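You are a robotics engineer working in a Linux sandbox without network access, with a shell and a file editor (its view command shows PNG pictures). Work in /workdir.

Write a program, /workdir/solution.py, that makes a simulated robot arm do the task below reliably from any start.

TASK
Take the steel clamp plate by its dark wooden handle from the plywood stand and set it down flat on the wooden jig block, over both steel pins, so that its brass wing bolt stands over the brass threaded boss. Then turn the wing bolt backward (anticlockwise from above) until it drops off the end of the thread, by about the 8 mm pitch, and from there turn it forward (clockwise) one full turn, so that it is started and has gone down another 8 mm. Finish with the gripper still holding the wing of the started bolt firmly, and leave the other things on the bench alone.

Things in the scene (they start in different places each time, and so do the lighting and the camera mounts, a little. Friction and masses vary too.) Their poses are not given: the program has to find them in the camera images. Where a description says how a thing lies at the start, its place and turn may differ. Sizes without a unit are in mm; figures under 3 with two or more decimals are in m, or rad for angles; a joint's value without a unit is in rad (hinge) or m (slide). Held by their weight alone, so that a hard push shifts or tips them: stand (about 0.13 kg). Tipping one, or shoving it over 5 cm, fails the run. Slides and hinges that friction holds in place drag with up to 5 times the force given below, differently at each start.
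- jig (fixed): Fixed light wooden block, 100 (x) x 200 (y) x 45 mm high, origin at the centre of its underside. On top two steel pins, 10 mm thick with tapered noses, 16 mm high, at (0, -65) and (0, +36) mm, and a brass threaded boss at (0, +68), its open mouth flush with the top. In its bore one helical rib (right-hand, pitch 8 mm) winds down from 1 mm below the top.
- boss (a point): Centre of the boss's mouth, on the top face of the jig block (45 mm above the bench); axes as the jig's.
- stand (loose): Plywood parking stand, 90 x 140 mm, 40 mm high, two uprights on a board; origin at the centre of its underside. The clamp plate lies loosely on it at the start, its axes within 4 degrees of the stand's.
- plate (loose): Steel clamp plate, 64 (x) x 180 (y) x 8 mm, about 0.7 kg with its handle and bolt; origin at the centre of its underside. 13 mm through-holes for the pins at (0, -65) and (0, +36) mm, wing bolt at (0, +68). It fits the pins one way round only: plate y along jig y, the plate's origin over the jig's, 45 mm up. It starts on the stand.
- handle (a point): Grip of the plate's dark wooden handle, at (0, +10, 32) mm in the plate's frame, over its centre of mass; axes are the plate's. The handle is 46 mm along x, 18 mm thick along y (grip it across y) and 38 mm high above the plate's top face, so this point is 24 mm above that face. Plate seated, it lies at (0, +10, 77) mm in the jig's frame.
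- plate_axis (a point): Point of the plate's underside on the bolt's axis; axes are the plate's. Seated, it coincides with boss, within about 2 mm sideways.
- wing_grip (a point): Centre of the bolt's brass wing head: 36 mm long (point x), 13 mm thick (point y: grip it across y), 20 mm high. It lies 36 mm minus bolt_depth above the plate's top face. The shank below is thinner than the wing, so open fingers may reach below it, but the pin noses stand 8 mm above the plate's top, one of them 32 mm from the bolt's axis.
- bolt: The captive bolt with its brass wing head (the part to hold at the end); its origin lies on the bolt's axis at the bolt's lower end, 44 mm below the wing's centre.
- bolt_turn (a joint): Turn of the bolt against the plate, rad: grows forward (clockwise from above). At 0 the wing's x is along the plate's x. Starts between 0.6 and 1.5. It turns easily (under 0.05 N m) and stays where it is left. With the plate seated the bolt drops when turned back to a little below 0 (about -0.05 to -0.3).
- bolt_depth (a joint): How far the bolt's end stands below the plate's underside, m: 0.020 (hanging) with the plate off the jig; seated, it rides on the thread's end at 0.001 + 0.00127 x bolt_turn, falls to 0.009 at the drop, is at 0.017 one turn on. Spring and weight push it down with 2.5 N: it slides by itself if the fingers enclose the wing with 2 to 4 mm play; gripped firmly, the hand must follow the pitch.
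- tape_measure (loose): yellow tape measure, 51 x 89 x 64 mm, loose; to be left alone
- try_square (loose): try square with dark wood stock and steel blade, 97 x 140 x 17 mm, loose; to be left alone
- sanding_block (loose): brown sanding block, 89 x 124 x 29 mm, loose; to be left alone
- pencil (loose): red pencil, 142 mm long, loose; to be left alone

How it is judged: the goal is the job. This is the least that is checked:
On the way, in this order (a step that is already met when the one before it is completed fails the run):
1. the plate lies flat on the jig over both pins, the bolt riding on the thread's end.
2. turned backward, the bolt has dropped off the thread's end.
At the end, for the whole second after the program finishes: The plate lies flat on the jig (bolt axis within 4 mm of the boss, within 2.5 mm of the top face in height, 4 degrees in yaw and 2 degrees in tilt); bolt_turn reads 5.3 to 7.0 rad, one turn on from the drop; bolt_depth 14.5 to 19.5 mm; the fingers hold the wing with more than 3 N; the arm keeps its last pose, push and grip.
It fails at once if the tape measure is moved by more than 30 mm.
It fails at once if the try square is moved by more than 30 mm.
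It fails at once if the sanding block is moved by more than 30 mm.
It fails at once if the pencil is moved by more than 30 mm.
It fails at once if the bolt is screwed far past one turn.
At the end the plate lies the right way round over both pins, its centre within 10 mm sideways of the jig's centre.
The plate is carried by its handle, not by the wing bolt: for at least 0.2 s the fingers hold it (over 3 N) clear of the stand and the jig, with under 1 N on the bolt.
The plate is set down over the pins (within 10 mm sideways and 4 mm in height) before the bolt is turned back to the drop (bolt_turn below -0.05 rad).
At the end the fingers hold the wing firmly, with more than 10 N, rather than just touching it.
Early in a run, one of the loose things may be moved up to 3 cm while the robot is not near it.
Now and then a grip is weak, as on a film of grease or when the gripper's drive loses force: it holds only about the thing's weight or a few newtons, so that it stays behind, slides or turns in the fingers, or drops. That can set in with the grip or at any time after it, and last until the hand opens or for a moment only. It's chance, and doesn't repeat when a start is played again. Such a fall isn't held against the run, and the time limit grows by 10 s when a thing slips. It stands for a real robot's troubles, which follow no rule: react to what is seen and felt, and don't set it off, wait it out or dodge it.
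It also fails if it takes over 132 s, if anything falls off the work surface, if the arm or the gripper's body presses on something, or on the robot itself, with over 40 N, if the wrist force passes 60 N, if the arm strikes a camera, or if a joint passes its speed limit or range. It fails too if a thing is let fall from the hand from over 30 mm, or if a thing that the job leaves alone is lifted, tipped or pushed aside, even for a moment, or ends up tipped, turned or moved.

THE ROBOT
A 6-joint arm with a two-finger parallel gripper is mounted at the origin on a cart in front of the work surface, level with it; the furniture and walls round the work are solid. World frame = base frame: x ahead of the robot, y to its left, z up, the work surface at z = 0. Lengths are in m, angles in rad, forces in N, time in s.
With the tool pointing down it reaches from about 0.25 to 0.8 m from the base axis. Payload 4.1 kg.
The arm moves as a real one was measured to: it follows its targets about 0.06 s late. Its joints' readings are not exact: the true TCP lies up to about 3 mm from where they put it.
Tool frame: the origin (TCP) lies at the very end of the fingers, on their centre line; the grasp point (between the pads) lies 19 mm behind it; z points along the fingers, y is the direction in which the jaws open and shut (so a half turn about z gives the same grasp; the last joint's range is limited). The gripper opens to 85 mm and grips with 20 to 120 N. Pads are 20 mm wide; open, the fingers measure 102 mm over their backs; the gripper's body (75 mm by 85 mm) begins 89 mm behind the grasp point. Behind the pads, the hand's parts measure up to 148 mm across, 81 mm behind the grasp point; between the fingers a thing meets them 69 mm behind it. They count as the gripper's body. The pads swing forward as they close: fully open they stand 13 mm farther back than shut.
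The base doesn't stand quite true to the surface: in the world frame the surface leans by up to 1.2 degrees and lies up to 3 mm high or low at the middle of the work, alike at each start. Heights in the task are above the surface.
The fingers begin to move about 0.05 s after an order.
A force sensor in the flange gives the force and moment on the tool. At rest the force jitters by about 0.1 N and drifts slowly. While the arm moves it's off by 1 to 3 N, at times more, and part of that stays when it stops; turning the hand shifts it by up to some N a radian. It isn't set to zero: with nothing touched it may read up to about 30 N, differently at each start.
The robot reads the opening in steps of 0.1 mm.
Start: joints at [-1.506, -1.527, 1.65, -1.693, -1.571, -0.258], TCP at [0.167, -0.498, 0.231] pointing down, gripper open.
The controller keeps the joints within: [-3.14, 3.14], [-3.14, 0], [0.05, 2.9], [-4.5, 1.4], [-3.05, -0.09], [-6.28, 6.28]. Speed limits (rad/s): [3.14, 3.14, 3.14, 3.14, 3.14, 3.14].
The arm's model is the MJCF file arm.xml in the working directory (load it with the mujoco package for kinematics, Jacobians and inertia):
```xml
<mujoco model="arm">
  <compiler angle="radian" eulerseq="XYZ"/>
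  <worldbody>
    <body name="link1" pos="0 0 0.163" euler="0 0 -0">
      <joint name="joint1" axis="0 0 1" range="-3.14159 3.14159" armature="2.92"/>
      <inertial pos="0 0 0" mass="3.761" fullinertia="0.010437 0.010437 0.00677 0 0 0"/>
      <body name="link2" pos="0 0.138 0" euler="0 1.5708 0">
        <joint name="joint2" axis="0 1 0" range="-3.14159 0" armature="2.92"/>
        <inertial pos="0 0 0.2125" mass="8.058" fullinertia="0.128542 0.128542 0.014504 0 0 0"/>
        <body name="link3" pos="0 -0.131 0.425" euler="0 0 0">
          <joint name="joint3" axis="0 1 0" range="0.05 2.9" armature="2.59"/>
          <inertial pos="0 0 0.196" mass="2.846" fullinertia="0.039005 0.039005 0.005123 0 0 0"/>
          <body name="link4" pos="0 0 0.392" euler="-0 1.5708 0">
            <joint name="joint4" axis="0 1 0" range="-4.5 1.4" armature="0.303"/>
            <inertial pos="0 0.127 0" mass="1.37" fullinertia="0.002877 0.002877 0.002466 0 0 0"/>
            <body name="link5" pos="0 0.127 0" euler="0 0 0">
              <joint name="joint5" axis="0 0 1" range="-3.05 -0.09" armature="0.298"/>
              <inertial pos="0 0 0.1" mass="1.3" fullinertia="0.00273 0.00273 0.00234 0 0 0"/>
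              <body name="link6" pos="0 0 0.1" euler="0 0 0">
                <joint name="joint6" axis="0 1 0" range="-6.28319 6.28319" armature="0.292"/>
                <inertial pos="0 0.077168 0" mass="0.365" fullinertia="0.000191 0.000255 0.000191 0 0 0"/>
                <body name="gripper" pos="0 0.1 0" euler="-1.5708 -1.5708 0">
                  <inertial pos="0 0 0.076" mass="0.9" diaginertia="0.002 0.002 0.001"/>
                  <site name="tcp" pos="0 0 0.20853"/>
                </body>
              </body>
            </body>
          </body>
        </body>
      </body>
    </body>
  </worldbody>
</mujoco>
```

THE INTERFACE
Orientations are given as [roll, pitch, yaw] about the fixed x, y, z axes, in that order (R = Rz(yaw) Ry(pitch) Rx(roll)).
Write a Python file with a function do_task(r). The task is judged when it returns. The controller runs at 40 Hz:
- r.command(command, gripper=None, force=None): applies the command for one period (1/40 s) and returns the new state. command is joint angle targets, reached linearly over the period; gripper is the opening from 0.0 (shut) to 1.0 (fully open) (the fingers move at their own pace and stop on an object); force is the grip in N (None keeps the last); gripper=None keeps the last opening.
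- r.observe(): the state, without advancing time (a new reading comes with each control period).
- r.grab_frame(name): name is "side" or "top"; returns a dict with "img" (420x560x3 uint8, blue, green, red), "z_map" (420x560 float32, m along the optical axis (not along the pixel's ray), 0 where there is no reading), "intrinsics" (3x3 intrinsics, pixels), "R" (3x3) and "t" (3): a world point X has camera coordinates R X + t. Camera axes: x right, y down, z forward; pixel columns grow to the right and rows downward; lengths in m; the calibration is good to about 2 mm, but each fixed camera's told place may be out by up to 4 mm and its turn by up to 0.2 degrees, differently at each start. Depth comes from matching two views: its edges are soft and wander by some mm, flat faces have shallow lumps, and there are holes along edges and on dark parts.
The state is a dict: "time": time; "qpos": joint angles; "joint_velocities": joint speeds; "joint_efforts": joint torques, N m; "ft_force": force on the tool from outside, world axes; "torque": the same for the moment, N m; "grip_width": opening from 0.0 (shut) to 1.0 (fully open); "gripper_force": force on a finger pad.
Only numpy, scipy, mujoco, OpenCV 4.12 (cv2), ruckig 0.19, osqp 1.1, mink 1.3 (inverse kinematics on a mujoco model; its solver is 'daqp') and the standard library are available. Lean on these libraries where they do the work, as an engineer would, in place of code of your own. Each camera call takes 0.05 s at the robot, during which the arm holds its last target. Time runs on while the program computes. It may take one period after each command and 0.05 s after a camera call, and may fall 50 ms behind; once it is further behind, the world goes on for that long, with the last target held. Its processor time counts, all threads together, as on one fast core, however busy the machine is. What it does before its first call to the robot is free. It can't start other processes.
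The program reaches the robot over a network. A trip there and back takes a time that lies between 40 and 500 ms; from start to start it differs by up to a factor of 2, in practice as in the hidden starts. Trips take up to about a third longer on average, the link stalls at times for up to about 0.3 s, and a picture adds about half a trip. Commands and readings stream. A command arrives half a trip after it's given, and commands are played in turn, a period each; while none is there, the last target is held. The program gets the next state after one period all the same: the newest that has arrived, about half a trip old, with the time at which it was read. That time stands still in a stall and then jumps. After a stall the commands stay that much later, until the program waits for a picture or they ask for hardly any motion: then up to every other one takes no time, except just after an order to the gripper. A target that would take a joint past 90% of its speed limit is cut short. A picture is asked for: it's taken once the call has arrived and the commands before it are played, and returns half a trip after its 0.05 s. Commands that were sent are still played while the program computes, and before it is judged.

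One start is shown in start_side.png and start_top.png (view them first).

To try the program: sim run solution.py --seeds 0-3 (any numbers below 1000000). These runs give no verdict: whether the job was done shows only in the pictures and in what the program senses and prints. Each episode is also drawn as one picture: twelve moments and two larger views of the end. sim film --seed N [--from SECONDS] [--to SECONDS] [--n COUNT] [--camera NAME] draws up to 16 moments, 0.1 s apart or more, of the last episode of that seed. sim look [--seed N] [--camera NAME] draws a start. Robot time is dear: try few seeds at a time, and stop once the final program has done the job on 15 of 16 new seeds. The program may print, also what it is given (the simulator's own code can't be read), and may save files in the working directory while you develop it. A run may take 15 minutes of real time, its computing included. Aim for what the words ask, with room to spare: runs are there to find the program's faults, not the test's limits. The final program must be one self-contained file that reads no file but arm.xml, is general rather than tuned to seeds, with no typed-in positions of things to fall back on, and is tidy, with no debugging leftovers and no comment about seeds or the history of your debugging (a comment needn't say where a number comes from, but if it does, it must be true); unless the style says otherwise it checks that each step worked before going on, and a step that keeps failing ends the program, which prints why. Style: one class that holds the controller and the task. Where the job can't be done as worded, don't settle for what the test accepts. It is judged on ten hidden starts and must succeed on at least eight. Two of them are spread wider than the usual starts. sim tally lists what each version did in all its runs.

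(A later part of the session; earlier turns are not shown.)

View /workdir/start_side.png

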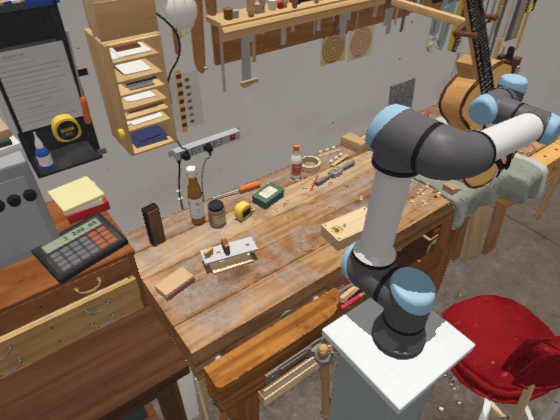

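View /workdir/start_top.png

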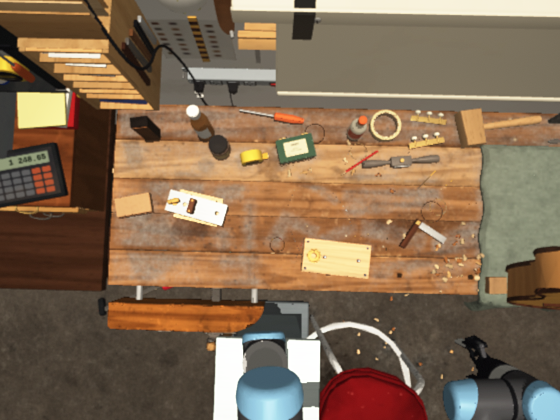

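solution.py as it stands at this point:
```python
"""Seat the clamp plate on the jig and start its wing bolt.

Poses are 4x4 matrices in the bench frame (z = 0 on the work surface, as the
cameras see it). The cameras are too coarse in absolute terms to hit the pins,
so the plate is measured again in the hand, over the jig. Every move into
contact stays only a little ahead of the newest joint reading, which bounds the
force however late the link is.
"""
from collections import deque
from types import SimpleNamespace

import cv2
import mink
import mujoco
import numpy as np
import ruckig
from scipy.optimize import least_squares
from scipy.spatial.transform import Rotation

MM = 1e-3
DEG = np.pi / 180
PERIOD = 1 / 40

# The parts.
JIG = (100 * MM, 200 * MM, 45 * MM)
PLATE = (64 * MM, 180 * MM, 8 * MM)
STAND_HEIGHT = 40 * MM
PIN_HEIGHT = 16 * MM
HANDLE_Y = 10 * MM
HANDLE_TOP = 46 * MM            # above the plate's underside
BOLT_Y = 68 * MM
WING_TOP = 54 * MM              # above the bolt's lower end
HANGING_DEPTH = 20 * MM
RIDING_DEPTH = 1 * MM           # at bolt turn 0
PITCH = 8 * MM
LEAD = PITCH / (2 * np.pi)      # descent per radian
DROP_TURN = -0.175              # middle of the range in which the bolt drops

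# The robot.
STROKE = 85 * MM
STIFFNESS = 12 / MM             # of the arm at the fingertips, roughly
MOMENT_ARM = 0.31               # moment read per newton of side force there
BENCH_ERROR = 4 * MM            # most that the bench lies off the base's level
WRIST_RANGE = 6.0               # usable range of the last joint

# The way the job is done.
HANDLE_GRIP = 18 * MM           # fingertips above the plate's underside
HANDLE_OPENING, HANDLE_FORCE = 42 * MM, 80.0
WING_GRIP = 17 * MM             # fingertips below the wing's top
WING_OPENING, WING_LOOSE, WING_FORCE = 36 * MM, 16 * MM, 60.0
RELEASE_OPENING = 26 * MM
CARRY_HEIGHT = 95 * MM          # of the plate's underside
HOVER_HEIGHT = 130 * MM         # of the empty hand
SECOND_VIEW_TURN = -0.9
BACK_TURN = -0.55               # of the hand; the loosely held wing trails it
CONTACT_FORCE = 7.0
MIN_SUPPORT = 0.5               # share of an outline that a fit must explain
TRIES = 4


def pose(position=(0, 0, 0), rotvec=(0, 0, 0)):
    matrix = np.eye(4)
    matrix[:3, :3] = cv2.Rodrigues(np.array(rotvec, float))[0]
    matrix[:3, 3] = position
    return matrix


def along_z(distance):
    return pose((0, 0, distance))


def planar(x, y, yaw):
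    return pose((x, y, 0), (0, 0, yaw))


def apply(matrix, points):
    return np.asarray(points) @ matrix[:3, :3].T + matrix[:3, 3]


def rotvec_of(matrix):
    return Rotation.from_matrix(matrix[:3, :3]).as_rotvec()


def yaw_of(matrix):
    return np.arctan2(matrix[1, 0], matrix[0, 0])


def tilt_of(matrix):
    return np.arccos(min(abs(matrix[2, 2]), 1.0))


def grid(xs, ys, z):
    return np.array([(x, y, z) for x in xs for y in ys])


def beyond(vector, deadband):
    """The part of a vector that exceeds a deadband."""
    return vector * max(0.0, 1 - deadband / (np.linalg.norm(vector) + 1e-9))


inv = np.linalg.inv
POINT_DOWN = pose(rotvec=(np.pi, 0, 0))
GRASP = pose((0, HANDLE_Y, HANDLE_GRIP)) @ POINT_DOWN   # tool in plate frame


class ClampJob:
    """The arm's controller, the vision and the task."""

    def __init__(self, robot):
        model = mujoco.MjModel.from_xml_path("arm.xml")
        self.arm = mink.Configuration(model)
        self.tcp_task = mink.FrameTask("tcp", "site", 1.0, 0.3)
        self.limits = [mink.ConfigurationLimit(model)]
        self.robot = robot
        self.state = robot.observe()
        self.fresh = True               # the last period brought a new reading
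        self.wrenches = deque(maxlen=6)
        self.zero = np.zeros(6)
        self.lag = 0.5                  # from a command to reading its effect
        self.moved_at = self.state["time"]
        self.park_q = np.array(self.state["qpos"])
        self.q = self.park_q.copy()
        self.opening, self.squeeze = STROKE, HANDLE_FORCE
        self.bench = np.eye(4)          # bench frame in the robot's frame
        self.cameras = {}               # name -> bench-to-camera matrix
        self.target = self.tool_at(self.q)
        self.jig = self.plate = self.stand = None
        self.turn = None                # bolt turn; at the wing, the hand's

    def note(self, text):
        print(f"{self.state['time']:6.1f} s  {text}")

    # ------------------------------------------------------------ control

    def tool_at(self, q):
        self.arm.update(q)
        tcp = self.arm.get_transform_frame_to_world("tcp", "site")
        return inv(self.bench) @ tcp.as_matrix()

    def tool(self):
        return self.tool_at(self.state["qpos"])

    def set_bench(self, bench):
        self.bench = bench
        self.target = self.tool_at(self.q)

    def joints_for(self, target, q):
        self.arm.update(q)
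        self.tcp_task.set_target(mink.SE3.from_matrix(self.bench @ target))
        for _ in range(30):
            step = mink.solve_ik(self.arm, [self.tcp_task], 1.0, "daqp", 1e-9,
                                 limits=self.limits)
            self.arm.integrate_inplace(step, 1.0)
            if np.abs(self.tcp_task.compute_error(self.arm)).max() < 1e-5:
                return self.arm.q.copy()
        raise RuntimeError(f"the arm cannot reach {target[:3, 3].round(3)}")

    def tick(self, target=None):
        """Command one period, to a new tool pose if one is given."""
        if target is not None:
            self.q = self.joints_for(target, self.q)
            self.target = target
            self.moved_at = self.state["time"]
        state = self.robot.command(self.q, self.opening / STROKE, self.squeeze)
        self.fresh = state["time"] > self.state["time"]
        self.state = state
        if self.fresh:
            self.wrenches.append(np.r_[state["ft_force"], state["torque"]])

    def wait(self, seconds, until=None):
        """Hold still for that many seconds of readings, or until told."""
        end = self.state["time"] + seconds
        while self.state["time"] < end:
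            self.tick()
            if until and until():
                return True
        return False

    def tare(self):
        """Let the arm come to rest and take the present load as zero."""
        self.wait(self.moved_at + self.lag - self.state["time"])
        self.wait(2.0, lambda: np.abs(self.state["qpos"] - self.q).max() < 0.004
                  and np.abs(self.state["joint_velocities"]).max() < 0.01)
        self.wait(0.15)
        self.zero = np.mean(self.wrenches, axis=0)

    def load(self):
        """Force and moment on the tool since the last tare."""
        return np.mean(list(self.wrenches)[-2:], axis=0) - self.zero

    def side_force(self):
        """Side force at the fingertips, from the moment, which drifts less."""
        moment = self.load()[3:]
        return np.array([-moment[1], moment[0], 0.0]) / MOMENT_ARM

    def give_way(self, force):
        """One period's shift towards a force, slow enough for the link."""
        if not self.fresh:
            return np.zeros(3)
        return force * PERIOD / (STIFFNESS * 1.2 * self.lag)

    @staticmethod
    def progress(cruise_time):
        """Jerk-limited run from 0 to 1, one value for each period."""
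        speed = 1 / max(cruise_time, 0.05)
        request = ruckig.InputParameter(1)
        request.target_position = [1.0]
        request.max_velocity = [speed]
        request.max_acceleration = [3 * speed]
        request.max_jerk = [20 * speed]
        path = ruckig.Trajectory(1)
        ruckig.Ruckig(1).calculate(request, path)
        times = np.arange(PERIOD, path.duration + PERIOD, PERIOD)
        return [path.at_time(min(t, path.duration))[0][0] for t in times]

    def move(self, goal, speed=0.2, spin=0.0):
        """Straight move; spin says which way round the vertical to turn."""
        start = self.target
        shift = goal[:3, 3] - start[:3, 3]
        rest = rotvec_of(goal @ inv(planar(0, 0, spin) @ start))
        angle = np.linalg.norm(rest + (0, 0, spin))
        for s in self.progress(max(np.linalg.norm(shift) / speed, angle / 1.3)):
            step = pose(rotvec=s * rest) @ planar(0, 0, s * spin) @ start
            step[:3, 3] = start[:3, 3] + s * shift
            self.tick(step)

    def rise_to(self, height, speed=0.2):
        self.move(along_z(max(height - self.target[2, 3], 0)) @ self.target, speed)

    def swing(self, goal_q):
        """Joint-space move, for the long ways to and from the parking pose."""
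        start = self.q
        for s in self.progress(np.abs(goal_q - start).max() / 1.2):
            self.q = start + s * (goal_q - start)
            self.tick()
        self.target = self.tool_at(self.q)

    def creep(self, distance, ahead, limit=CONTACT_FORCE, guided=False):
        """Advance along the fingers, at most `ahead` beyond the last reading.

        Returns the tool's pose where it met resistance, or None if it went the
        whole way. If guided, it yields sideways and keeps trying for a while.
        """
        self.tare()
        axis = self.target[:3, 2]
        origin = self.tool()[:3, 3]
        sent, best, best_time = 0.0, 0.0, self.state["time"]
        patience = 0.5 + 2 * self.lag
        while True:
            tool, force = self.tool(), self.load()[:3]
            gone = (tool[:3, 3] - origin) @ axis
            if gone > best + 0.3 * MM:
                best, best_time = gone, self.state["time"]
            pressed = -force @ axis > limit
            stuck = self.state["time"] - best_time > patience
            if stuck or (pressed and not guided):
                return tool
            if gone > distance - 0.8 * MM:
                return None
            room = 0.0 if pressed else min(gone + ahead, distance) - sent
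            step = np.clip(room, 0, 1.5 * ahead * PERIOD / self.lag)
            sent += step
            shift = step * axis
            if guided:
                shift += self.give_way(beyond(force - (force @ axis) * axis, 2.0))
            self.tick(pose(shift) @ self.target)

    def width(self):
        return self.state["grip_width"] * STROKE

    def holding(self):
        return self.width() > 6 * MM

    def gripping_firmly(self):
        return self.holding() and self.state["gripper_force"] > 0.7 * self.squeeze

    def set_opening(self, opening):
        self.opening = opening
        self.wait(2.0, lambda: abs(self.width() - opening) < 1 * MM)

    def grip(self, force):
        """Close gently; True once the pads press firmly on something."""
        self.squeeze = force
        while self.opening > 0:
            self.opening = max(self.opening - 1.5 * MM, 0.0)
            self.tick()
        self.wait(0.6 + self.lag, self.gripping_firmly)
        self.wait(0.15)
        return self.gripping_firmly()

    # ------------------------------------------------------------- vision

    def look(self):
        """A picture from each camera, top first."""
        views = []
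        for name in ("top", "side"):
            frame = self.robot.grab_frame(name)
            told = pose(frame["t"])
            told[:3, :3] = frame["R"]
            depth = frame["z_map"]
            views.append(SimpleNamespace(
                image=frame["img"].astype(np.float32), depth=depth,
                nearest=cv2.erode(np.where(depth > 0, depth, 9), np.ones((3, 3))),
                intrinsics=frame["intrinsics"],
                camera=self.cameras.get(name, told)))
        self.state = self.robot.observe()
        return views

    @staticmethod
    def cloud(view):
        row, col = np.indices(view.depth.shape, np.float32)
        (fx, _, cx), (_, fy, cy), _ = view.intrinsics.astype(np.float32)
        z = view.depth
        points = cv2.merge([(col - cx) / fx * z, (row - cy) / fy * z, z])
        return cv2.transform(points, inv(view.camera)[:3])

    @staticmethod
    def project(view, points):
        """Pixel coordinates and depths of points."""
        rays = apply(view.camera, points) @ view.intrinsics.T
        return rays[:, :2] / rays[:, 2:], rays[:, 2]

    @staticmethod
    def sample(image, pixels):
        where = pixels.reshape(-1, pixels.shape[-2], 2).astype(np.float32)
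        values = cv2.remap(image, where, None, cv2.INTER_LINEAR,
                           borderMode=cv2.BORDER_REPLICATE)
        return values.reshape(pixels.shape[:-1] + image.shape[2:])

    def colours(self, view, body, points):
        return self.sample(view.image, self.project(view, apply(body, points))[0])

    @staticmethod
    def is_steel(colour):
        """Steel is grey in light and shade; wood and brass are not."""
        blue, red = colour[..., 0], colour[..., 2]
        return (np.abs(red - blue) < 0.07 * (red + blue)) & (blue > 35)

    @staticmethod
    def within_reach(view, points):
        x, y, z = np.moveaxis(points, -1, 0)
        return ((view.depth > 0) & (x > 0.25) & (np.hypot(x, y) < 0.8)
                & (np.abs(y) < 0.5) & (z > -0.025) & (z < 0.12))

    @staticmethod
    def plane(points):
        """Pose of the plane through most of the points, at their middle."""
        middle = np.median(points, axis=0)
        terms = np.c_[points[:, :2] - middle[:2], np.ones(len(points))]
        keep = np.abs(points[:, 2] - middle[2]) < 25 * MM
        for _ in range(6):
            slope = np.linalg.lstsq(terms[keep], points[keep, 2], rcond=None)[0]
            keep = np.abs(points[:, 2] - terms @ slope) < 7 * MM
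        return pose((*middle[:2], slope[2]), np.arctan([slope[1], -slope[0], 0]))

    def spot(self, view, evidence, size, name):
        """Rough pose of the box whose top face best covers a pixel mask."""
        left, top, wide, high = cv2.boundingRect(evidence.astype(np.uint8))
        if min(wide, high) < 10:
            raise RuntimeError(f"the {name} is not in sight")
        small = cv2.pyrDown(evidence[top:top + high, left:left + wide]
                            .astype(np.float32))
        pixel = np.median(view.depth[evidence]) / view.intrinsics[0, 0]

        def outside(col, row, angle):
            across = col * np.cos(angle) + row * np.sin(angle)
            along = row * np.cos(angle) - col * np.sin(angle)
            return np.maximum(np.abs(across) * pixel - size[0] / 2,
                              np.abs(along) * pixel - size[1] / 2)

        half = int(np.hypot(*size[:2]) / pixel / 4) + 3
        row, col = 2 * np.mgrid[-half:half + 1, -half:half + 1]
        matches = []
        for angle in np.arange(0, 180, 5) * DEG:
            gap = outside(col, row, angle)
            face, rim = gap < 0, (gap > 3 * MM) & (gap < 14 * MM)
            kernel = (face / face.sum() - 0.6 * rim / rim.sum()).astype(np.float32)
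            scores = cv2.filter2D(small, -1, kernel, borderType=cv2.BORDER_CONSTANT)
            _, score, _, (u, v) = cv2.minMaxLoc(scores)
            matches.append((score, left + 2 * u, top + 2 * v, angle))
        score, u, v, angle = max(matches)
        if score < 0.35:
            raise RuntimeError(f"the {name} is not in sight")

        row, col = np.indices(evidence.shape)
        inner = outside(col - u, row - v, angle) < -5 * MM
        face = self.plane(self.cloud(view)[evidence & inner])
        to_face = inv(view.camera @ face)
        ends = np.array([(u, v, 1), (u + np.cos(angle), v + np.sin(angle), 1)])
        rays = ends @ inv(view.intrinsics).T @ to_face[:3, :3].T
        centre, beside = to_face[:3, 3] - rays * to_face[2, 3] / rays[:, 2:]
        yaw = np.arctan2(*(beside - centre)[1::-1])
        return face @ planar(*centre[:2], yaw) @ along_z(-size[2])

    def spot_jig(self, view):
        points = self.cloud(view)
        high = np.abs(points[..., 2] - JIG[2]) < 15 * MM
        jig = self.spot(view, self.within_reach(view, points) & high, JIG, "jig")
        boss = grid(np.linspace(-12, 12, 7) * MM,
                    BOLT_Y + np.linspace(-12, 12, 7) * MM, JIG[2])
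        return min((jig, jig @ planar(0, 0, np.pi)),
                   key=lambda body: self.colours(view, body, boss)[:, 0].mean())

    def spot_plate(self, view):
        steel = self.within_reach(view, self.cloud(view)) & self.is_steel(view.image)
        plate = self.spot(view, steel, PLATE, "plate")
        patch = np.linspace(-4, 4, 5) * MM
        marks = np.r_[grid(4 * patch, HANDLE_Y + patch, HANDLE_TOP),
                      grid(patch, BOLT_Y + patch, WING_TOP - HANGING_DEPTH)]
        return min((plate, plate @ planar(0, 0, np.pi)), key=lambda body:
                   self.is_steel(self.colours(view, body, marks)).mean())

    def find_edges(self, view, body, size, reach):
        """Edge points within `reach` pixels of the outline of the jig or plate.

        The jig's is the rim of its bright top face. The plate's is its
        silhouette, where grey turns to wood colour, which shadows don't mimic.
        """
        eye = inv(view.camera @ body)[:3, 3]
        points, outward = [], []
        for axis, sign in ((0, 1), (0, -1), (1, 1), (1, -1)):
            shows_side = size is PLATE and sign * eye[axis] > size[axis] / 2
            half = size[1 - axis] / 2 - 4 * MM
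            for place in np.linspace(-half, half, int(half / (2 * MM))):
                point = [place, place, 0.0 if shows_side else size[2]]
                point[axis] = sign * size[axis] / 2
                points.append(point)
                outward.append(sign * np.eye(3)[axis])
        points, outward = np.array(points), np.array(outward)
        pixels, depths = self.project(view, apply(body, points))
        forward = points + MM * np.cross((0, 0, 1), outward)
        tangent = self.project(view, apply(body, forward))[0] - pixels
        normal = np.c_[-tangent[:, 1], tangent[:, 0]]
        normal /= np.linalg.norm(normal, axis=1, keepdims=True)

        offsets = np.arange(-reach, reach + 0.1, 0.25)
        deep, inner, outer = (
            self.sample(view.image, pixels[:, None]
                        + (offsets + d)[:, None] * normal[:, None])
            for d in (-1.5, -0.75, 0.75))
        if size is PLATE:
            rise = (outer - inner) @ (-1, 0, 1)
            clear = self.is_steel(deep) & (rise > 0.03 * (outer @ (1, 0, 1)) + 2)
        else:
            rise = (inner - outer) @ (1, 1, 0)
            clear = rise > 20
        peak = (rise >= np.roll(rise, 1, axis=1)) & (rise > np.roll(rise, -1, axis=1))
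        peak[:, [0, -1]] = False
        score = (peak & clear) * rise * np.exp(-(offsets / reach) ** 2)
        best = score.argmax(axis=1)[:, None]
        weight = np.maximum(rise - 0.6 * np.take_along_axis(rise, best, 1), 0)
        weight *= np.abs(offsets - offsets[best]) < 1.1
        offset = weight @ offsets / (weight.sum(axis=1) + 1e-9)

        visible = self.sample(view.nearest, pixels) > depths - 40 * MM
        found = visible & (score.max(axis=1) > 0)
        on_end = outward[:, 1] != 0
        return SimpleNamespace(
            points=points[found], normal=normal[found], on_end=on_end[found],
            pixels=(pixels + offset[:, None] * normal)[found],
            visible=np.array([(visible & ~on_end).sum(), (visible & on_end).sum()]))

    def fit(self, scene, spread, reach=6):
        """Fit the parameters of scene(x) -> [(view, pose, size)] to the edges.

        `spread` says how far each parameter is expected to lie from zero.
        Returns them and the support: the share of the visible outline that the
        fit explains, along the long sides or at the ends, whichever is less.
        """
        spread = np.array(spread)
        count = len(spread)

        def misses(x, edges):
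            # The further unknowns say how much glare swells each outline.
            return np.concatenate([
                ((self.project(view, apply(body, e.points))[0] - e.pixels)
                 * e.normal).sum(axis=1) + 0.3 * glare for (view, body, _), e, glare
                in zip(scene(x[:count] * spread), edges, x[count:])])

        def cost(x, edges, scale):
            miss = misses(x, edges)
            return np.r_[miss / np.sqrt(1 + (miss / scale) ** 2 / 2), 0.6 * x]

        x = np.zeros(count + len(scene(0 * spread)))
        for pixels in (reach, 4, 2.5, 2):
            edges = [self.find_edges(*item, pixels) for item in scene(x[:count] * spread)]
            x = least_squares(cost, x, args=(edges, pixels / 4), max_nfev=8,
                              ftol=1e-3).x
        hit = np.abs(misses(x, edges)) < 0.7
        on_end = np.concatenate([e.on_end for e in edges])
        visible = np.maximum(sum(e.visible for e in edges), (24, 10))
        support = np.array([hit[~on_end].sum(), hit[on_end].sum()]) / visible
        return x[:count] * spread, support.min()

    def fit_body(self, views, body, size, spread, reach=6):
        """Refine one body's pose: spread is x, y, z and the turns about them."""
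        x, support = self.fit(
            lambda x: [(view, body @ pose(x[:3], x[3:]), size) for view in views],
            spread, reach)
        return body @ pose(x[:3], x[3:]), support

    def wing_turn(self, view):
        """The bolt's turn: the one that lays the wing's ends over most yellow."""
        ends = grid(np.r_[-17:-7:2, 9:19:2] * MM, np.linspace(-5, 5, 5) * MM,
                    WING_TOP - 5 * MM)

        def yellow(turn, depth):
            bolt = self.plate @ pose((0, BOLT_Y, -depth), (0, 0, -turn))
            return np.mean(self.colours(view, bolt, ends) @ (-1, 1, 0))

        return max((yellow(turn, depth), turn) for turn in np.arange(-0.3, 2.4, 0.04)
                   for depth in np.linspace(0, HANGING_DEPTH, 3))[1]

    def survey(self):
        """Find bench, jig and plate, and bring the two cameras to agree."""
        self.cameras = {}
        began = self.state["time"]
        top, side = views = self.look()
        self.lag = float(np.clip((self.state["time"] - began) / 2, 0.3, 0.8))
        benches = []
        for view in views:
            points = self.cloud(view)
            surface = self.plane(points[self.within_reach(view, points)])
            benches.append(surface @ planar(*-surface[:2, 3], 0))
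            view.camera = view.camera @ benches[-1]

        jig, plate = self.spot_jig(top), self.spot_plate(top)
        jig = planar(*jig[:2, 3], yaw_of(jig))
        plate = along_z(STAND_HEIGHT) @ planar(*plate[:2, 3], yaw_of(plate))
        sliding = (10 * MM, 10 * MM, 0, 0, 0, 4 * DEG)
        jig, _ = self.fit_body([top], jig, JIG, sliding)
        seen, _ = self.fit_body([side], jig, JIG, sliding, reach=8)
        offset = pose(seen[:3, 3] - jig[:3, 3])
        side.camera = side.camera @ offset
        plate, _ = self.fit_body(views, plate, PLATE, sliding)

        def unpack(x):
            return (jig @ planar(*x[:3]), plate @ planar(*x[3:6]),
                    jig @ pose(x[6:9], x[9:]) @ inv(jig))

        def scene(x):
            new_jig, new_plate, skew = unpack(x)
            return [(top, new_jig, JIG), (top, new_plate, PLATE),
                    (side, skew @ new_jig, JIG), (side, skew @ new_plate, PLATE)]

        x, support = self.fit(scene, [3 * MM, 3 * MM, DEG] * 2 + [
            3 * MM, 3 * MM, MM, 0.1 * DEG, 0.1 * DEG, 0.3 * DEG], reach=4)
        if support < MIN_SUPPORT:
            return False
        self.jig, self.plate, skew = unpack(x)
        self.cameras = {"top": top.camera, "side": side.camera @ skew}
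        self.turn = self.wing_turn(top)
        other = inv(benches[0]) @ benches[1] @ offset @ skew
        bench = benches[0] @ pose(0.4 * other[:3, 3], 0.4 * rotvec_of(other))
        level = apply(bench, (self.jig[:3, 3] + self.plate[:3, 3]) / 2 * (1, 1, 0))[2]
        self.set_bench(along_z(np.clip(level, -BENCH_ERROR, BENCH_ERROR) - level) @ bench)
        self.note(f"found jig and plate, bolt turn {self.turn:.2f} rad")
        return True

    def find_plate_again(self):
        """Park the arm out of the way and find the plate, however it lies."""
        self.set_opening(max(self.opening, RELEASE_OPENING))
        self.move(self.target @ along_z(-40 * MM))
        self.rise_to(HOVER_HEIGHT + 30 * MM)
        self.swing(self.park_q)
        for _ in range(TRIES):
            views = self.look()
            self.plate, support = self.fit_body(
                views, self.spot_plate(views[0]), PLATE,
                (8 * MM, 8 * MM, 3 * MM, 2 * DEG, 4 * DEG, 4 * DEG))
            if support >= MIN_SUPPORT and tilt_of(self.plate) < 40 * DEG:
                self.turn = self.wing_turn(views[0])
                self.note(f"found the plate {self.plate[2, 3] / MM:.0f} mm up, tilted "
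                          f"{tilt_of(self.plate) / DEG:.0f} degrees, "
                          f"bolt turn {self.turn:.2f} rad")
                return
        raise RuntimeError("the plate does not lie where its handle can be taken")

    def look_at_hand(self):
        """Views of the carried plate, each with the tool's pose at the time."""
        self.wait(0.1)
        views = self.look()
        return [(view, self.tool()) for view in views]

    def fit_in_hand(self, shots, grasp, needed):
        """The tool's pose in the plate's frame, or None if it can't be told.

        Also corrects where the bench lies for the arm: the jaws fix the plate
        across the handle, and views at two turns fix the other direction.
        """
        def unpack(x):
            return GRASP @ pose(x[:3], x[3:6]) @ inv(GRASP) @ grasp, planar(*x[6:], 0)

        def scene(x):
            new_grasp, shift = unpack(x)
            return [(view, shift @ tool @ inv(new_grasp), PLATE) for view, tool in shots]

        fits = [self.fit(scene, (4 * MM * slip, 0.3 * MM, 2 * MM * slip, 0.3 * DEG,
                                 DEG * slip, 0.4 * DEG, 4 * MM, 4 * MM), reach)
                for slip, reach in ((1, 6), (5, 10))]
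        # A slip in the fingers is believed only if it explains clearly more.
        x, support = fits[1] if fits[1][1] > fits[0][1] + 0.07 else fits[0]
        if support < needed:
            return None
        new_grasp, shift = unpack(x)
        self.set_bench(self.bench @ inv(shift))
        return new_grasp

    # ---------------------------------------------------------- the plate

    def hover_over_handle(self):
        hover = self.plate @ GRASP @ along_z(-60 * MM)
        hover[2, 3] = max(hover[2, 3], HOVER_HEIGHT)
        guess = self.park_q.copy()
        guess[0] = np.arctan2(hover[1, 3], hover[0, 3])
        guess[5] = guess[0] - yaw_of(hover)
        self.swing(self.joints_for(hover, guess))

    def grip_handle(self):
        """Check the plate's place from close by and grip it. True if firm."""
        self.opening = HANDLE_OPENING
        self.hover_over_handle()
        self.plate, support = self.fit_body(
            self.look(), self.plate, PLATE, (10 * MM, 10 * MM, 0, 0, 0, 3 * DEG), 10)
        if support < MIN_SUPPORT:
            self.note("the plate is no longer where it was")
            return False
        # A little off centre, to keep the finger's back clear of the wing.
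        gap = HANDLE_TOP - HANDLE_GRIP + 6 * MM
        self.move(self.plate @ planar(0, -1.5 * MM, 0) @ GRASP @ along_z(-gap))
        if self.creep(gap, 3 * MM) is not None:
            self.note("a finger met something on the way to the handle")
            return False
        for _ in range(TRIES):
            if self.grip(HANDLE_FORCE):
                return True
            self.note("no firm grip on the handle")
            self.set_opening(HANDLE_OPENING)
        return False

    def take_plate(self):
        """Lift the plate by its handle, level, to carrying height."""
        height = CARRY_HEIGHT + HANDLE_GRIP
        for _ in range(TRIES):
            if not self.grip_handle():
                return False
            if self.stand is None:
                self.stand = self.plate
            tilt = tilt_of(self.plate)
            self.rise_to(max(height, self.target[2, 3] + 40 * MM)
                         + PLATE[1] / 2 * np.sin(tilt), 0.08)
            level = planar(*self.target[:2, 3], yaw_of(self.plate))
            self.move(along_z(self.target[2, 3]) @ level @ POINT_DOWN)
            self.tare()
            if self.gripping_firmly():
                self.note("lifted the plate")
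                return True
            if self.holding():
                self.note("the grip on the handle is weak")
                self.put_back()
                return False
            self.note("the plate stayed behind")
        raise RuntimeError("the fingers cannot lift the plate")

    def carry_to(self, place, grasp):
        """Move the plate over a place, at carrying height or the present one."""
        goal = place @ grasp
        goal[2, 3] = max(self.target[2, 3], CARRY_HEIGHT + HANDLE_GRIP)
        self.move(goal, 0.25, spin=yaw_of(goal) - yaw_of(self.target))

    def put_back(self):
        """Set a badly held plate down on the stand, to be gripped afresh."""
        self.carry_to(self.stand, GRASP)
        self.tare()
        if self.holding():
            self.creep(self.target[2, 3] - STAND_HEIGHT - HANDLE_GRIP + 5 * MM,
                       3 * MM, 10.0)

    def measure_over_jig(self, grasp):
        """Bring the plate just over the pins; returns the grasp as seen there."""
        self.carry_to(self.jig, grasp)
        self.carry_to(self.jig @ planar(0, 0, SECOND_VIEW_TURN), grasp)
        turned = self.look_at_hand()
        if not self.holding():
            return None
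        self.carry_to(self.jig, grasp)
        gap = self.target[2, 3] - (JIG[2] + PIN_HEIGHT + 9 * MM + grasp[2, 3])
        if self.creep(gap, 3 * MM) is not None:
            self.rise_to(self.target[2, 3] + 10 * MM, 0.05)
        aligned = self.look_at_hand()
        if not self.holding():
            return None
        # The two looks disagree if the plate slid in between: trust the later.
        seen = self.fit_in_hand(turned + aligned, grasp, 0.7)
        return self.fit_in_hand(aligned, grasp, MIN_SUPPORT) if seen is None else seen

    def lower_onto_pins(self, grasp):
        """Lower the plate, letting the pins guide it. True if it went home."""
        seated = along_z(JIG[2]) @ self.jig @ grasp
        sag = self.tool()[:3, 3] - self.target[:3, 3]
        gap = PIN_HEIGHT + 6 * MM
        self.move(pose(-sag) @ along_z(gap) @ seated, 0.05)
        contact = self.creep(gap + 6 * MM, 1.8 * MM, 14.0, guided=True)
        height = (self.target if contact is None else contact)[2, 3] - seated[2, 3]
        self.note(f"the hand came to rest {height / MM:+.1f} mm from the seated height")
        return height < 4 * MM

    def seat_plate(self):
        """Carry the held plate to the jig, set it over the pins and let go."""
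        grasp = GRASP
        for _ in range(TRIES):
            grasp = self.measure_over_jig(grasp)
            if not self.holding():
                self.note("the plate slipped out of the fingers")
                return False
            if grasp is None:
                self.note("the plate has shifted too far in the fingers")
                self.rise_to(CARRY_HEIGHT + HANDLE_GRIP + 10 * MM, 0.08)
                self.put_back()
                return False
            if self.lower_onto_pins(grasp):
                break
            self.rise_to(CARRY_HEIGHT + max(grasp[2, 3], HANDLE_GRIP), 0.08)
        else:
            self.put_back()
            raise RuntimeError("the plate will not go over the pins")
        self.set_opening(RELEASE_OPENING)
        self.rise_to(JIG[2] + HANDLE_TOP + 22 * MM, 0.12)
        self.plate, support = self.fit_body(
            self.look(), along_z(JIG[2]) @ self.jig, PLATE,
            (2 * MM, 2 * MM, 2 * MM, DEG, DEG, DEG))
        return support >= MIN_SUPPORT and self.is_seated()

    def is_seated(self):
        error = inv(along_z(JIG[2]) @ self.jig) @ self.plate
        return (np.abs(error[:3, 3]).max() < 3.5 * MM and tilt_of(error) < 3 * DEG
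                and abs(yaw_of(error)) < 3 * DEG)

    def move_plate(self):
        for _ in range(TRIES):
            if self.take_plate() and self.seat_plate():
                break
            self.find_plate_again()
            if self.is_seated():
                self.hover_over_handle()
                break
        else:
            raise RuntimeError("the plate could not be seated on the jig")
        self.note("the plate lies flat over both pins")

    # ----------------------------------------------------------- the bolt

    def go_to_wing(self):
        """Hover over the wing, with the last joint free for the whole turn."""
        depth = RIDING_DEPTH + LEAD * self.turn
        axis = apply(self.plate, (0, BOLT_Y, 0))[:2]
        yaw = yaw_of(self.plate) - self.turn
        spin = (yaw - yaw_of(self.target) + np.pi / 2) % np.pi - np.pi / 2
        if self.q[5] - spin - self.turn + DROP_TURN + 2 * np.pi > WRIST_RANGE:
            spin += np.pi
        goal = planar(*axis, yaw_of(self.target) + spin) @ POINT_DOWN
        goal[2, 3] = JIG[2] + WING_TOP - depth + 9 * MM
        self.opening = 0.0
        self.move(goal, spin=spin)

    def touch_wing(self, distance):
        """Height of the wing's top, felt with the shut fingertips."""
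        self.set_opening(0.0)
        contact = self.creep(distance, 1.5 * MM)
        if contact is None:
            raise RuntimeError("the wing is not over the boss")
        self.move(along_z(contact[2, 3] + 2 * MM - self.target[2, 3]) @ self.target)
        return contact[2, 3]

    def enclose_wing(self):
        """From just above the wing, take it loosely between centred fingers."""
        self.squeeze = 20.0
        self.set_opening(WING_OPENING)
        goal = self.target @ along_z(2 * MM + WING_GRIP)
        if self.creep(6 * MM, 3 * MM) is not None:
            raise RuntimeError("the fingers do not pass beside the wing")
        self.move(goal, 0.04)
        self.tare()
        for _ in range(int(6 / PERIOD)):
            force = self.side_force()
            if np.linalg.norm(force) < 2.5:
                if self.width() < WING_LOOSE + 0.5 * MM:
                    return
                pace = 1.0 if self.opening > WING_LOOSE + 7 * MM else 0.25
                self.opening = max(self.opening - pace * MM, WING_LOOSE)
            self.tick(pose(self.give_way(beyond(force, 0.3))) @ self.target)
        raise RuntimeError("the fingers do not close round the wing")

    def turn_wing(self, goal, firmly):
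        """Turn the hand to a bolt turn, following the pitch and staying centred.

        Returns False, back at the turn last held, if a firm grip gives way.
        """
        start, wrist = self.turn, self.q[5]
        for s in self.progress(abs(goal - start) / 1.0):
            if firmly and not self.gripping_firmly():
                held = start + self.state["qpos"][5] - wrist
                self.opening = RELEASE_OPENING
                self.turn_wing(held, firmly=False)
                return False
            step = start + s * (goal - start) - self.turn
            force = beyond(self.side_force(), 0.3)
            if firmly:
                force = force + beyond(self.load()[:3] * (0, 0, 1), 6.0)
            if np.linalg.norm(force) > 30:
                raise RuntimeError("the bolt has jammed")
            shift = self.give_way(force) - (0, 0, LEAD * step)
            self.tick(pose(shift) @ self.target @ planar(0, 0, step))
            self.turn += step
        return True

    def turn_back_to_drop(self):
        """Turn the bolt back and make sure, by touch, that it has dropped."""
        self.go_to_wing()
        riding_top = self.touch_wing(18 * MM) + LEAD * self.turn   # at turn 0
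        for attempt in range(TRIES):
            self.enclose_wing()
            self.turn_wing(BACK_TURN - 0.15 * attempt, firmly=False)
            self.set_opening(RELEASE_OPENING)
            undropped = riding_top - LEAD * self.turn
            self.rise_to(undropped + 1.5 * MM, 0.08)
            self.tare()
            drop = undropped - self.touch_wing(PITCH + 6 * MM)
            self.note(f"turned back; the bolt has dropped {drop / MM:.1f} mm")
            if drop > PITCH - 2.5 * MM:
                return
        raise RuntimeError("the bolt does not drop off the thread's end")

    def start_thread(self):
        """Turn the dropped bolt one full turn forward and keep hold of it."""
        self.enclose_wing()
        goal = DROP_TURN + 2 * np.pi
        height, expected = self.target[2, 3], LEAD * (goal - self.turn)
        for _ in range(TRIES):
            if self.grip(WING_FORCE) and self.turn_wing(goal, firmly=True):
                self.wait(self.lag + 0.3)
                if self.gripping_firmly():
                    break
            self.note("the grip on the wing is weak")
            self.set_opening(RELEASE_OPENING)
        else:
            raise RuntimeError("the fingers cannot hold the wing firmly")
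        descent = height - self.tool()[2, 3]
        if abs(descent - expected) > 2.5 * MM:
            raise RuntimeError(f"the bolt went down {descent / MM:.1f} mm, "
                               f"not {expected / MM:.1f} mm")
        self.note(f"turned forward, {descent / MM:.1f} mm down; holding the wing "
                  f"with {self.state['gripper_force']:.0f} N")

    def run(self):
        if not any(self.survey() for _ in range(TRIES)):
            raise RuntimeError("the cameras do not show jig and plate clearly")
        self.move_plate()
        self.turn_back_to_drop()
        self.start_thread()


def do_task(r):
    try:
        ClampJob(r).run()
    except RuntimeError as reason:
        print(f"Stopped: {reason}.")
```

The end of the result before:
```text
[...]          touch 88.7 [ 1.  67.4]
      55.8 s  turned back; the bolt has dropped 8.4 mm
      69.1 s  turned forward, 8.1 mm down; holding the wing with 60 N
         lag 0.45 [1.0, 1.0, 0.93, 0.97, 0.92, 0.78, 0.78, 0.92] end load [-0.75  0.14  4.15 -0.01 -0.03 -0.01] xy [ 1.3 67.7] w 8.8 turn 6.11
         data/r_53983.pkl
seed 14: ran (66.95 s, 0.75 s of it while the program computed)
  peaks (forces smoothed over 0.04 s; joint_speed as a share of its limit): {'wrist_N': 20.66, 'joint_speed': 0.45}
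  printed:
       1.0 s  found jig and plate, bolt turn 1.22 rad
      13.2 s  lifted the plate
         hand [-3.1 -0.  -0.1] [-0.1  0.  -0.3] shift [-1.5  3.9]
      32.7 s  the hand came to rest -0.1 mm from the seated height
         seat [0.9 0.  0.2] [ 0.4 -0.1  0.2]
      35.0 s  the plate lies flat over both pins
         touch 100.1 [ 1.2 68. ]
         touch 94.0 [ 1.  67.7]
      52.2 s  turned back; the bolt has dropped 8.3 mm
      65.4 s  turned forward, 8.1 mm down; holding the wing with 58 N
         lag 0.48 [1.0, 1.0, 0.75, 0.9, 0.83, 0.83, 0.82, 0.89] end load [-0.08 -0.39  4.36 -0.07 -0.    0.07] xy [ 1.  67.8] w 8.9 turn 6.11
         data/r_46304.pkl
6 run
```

```bash
cd /workdir; python3 - <<'E'
s=open('solution.py').read()
def rep(a,b):
    global s
    assert s.count(a)==1,(s.count(a),a)
    s=s.replace(a,b)
rep('''        self.carry_to(self.jig @ planar(0, 0, SECOND_VIEW_TURN), grasp)
        turned = self.look_at_hand()
        if not self.holding():
            return None
        self.carry_to(self.jig, grasp)
        gap =''','''        turned = []
        if not self.bench_checked:
            self.carry_to(self.jig @ planar(0, 0, SECOND_VIEW_TURN), grasp)
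            turned = self.look_at_hand()
            if self.holding():
                self.carry_to(self.jig, grasp)
        self.tare()
        if not self.holding():
            return None
        gap =''')
rep('''        # The two looks disagree if the plate slid in between: trust the later.
        seen = self.fit_in_hand(turned + aligned, grasp, 0.7)
        return self.fit_in_hand(aligned, grasp, MIN_SUPPORT) if seen is None else seen
''','''        if turned:
            # The two looks agree unless the plate slid in between.
            seen = self.fit_in_hand(turned + aligned, grasp, 0.7)
            if seen is not None:
                self.bench_checked = True
                return seen
        return self.fit_in_hand(aligned, grasp, MIN_SUPPORT)
''')
rep('''        self.cameras = {}               #''','''        self.bench_checked = False      # against the plate in the hand
        self.cameras = {}               #''')
rep('''        self.tare()
        if not self.holding():
            return None
        gap =''','''        if not self.holding():
            return None
        gap =''')
rep('''        if self.creep(gap, 3 * MM) is not None:
            self.rise_to(self.target[2, 3] + 10 * MM, 0.05)
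''','''        if self.creep(gap, 3 * MM) is not None:
            self.rise_to(self.target[2, 3] + 10 * MM, 0.05)
''')
open('solution.py','w').write(s)
E
cat > dev/mk.sh <<'E'
# name tag nth-tick length opening_mm
cat solution.py dev/wrap.py > dev/$1.py
cat >> dev/$1.py <<F
PROBE=False
C=dict(n=0,k=0,w=0)
def HOOK(rec,g,F):
    if rec.job.tag=='$2' and C['n']<$3: C['n']+=1
    if C['n']>=$3 and C['k']<$4:
        if C['k']==0: print('   INJECT at',rec.job.state['time'])
        C['k']+=1; return $5/85,F
    if $6 and rec.job.tag=='turn_wing' and g==0 and C['w']>=0:
        C['w']+=1
    if C['w']>100:
        if g>.2: C['w']=-1
        else: return g,20.
    return g,F
F
E
bash dev/mk.sh fa carry_to 40 12 24 True; bash dev/mk.sh fb carry_to 115 12 24 False; bash dev/mk.sh fc carry_to 30 4 19 False
sim run dev/fa.py --seeds 15; sim run dev/fb.py --seeds 16;  sim run dev/fc.py --seeds 17
```

```text
seed 15: ran (80.97 s, 0.47 s of it while the program computed)
  peaks (forces smoothed over 0.04 s; joint_speed as a share of its limit): {'wrist_N': 23.26, 'joint_speed': 0.46}
  printed:
       0.7 s  found jig and plate, bolt turn 1.14 rad
      12.6 s  lifted the plate
       INJECT at 13.5417
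      16.2 s  the plate slipped out of the fingers
      20.0 s  found the plate 0 mm up, tilted 0 degrees, bolt turn 1.14 rad
         seat [-118.6   78.3  -44.8] [-0.   0.1  0.6]
      31.8 s  lifted the plate
         hand [-0.7 -0.  -0.8] [ 0.1 -0.3 -0.3] shift [-0.2 -0. ]
      48.4 s  the hand came to rest -0.0 mm from the seated height
         seat [ 0.7  0.1 -0. ] [-0.2 -0.  -0.1]
      50.5 s  the plate lies flat over both pins
         touch 100.1 [ 1.3 68.1]
         touch 94.1 [ 1.  67.9]
      66.6 s  turned back; the bolt has dropped 8.2 mm
      79.4 s  turned forward, 8.1 mm down; holding the wing with 58 N
         lag 0.35 [0.98, 0.95, 0.93, 0.96, 0.92, 0.93, 0.92, 0.88, 0.87, 0.96] end load [ 0.57  0.27  3.59 -0.2  -0.17 -0.  ] xy [ 1.  67.4] w 8.8 turn 6.11
         data/r_43420.pkl
seed 15 drawn, picture: /workdir/pics/film_28_15.png
1 run
seed 16: ran (90.37 s, 0.47 s of it while the program computed)
  peaks (forces smoothed over 0.04 s; joint_speed as a share of its limit): {'wrist_N': 15.47, 'joint_speed': 0.45}
  printed:
       0.8 s  found jig and plate, bolt turn 0.74 rad
      13.4 s  lifted the plate
       INJECT at 16.2083
      18.3 s  the plate slipped out of the fingers
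      22.2 s  found the plate 53 mm up, tilted 14 degrees, bolt turn 0.74 rad
         seat [-12.4   1.9   7.7] [ -2.3 -14.  -17.7]
      33.9 s  lifted the plate
         hand [ 1.8  0.3 -1.2] [-0.5  0.7 -0.9] shift [ 1.1 -1.6]
      55.4 s  the hand came to rest +1.5 mm from the seated height
         seat [ 0.3 -1.6 -0.8] [ 0.1 -0.2  0.5]
      57.7 s  the plate lies flat over both pins
         touch 95.9 [ 0.2 66.3]
         touch 89.3 [ 0.7 66.4]
      75.6 s  turned back; the bolt has dropped 8.2 mm
      88.8 s  turned forward, 7.9 mm down; holding the wing with 59 N
         lag 0.41 [1.0, 0.97, 0.93, 0.97, 0.91, 0.94, 0.91, 0.87, 0.88, 0.94] end load [ 0.64  0.08  4.36  0.29 -0.1  -0.01] xy [ 2.  68.9] w 8.8 turn 6.11
         data/r_56919.pkl
seed 16 drawn, picture: /workdir/pics/film_29_16.png
1 run
seed 17: ran (97.7 s, 0.51 s of it while the program computed)
  peaks (forces smoothed over 0.04 s; joint_speed as a share of its limit): {'wrist_N': 14.84, 'joint_speed': 0.45}
  printed:
       0.9 s  found jig and plate, bolt turn 0.78 rad
      14.4 s  lifted the plate
       INJECT at 15.15
      18.4 s  the plate slipped out of the fingers
      22.7 s  found the plate 31 mm up, tilted 14 degrees, bolt turn 0.86 rad
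         seat [ -1.6 152.7 -13.7] [-14.2   1.4  11.8]
      36.8 s  lifted the plate
         hand [-3.3 -0.  -0.3] [-0.   0.3 -0.2] shift [-2.8 -0.8]
      61.1 s  the hand came to rest -0.2 mm from the seated height
         seat [ 0.8 -0.2 -0.4] [ 0.4 -0.1 -0.1]
      63.8 s  the plate lies flat over both pins
         touch 98.9 [ 1.4 67.6]
         touch 92.5 [ 1.4 67.5]
      82.2 s  turned back; the bolt has dropped 8.2 mm
      96.0 s  turned forward, 8.1 mm down; holding the wing with 60 N
         lag 0.47 [1.0, 0.93, 0.84, 0.93, 0.76, 0.8, 0.77, 0.77, 0.77, 0.87] end load [-0.19 -0.3   3.53 -0.15 -0.19  0.02] xy [ 1.4 67.2] w 8.6 turn 6.11
         data/r_60239.pkl
seed 17 drawn, picture: /workdir/pics/film_30_17.png
1 run
```

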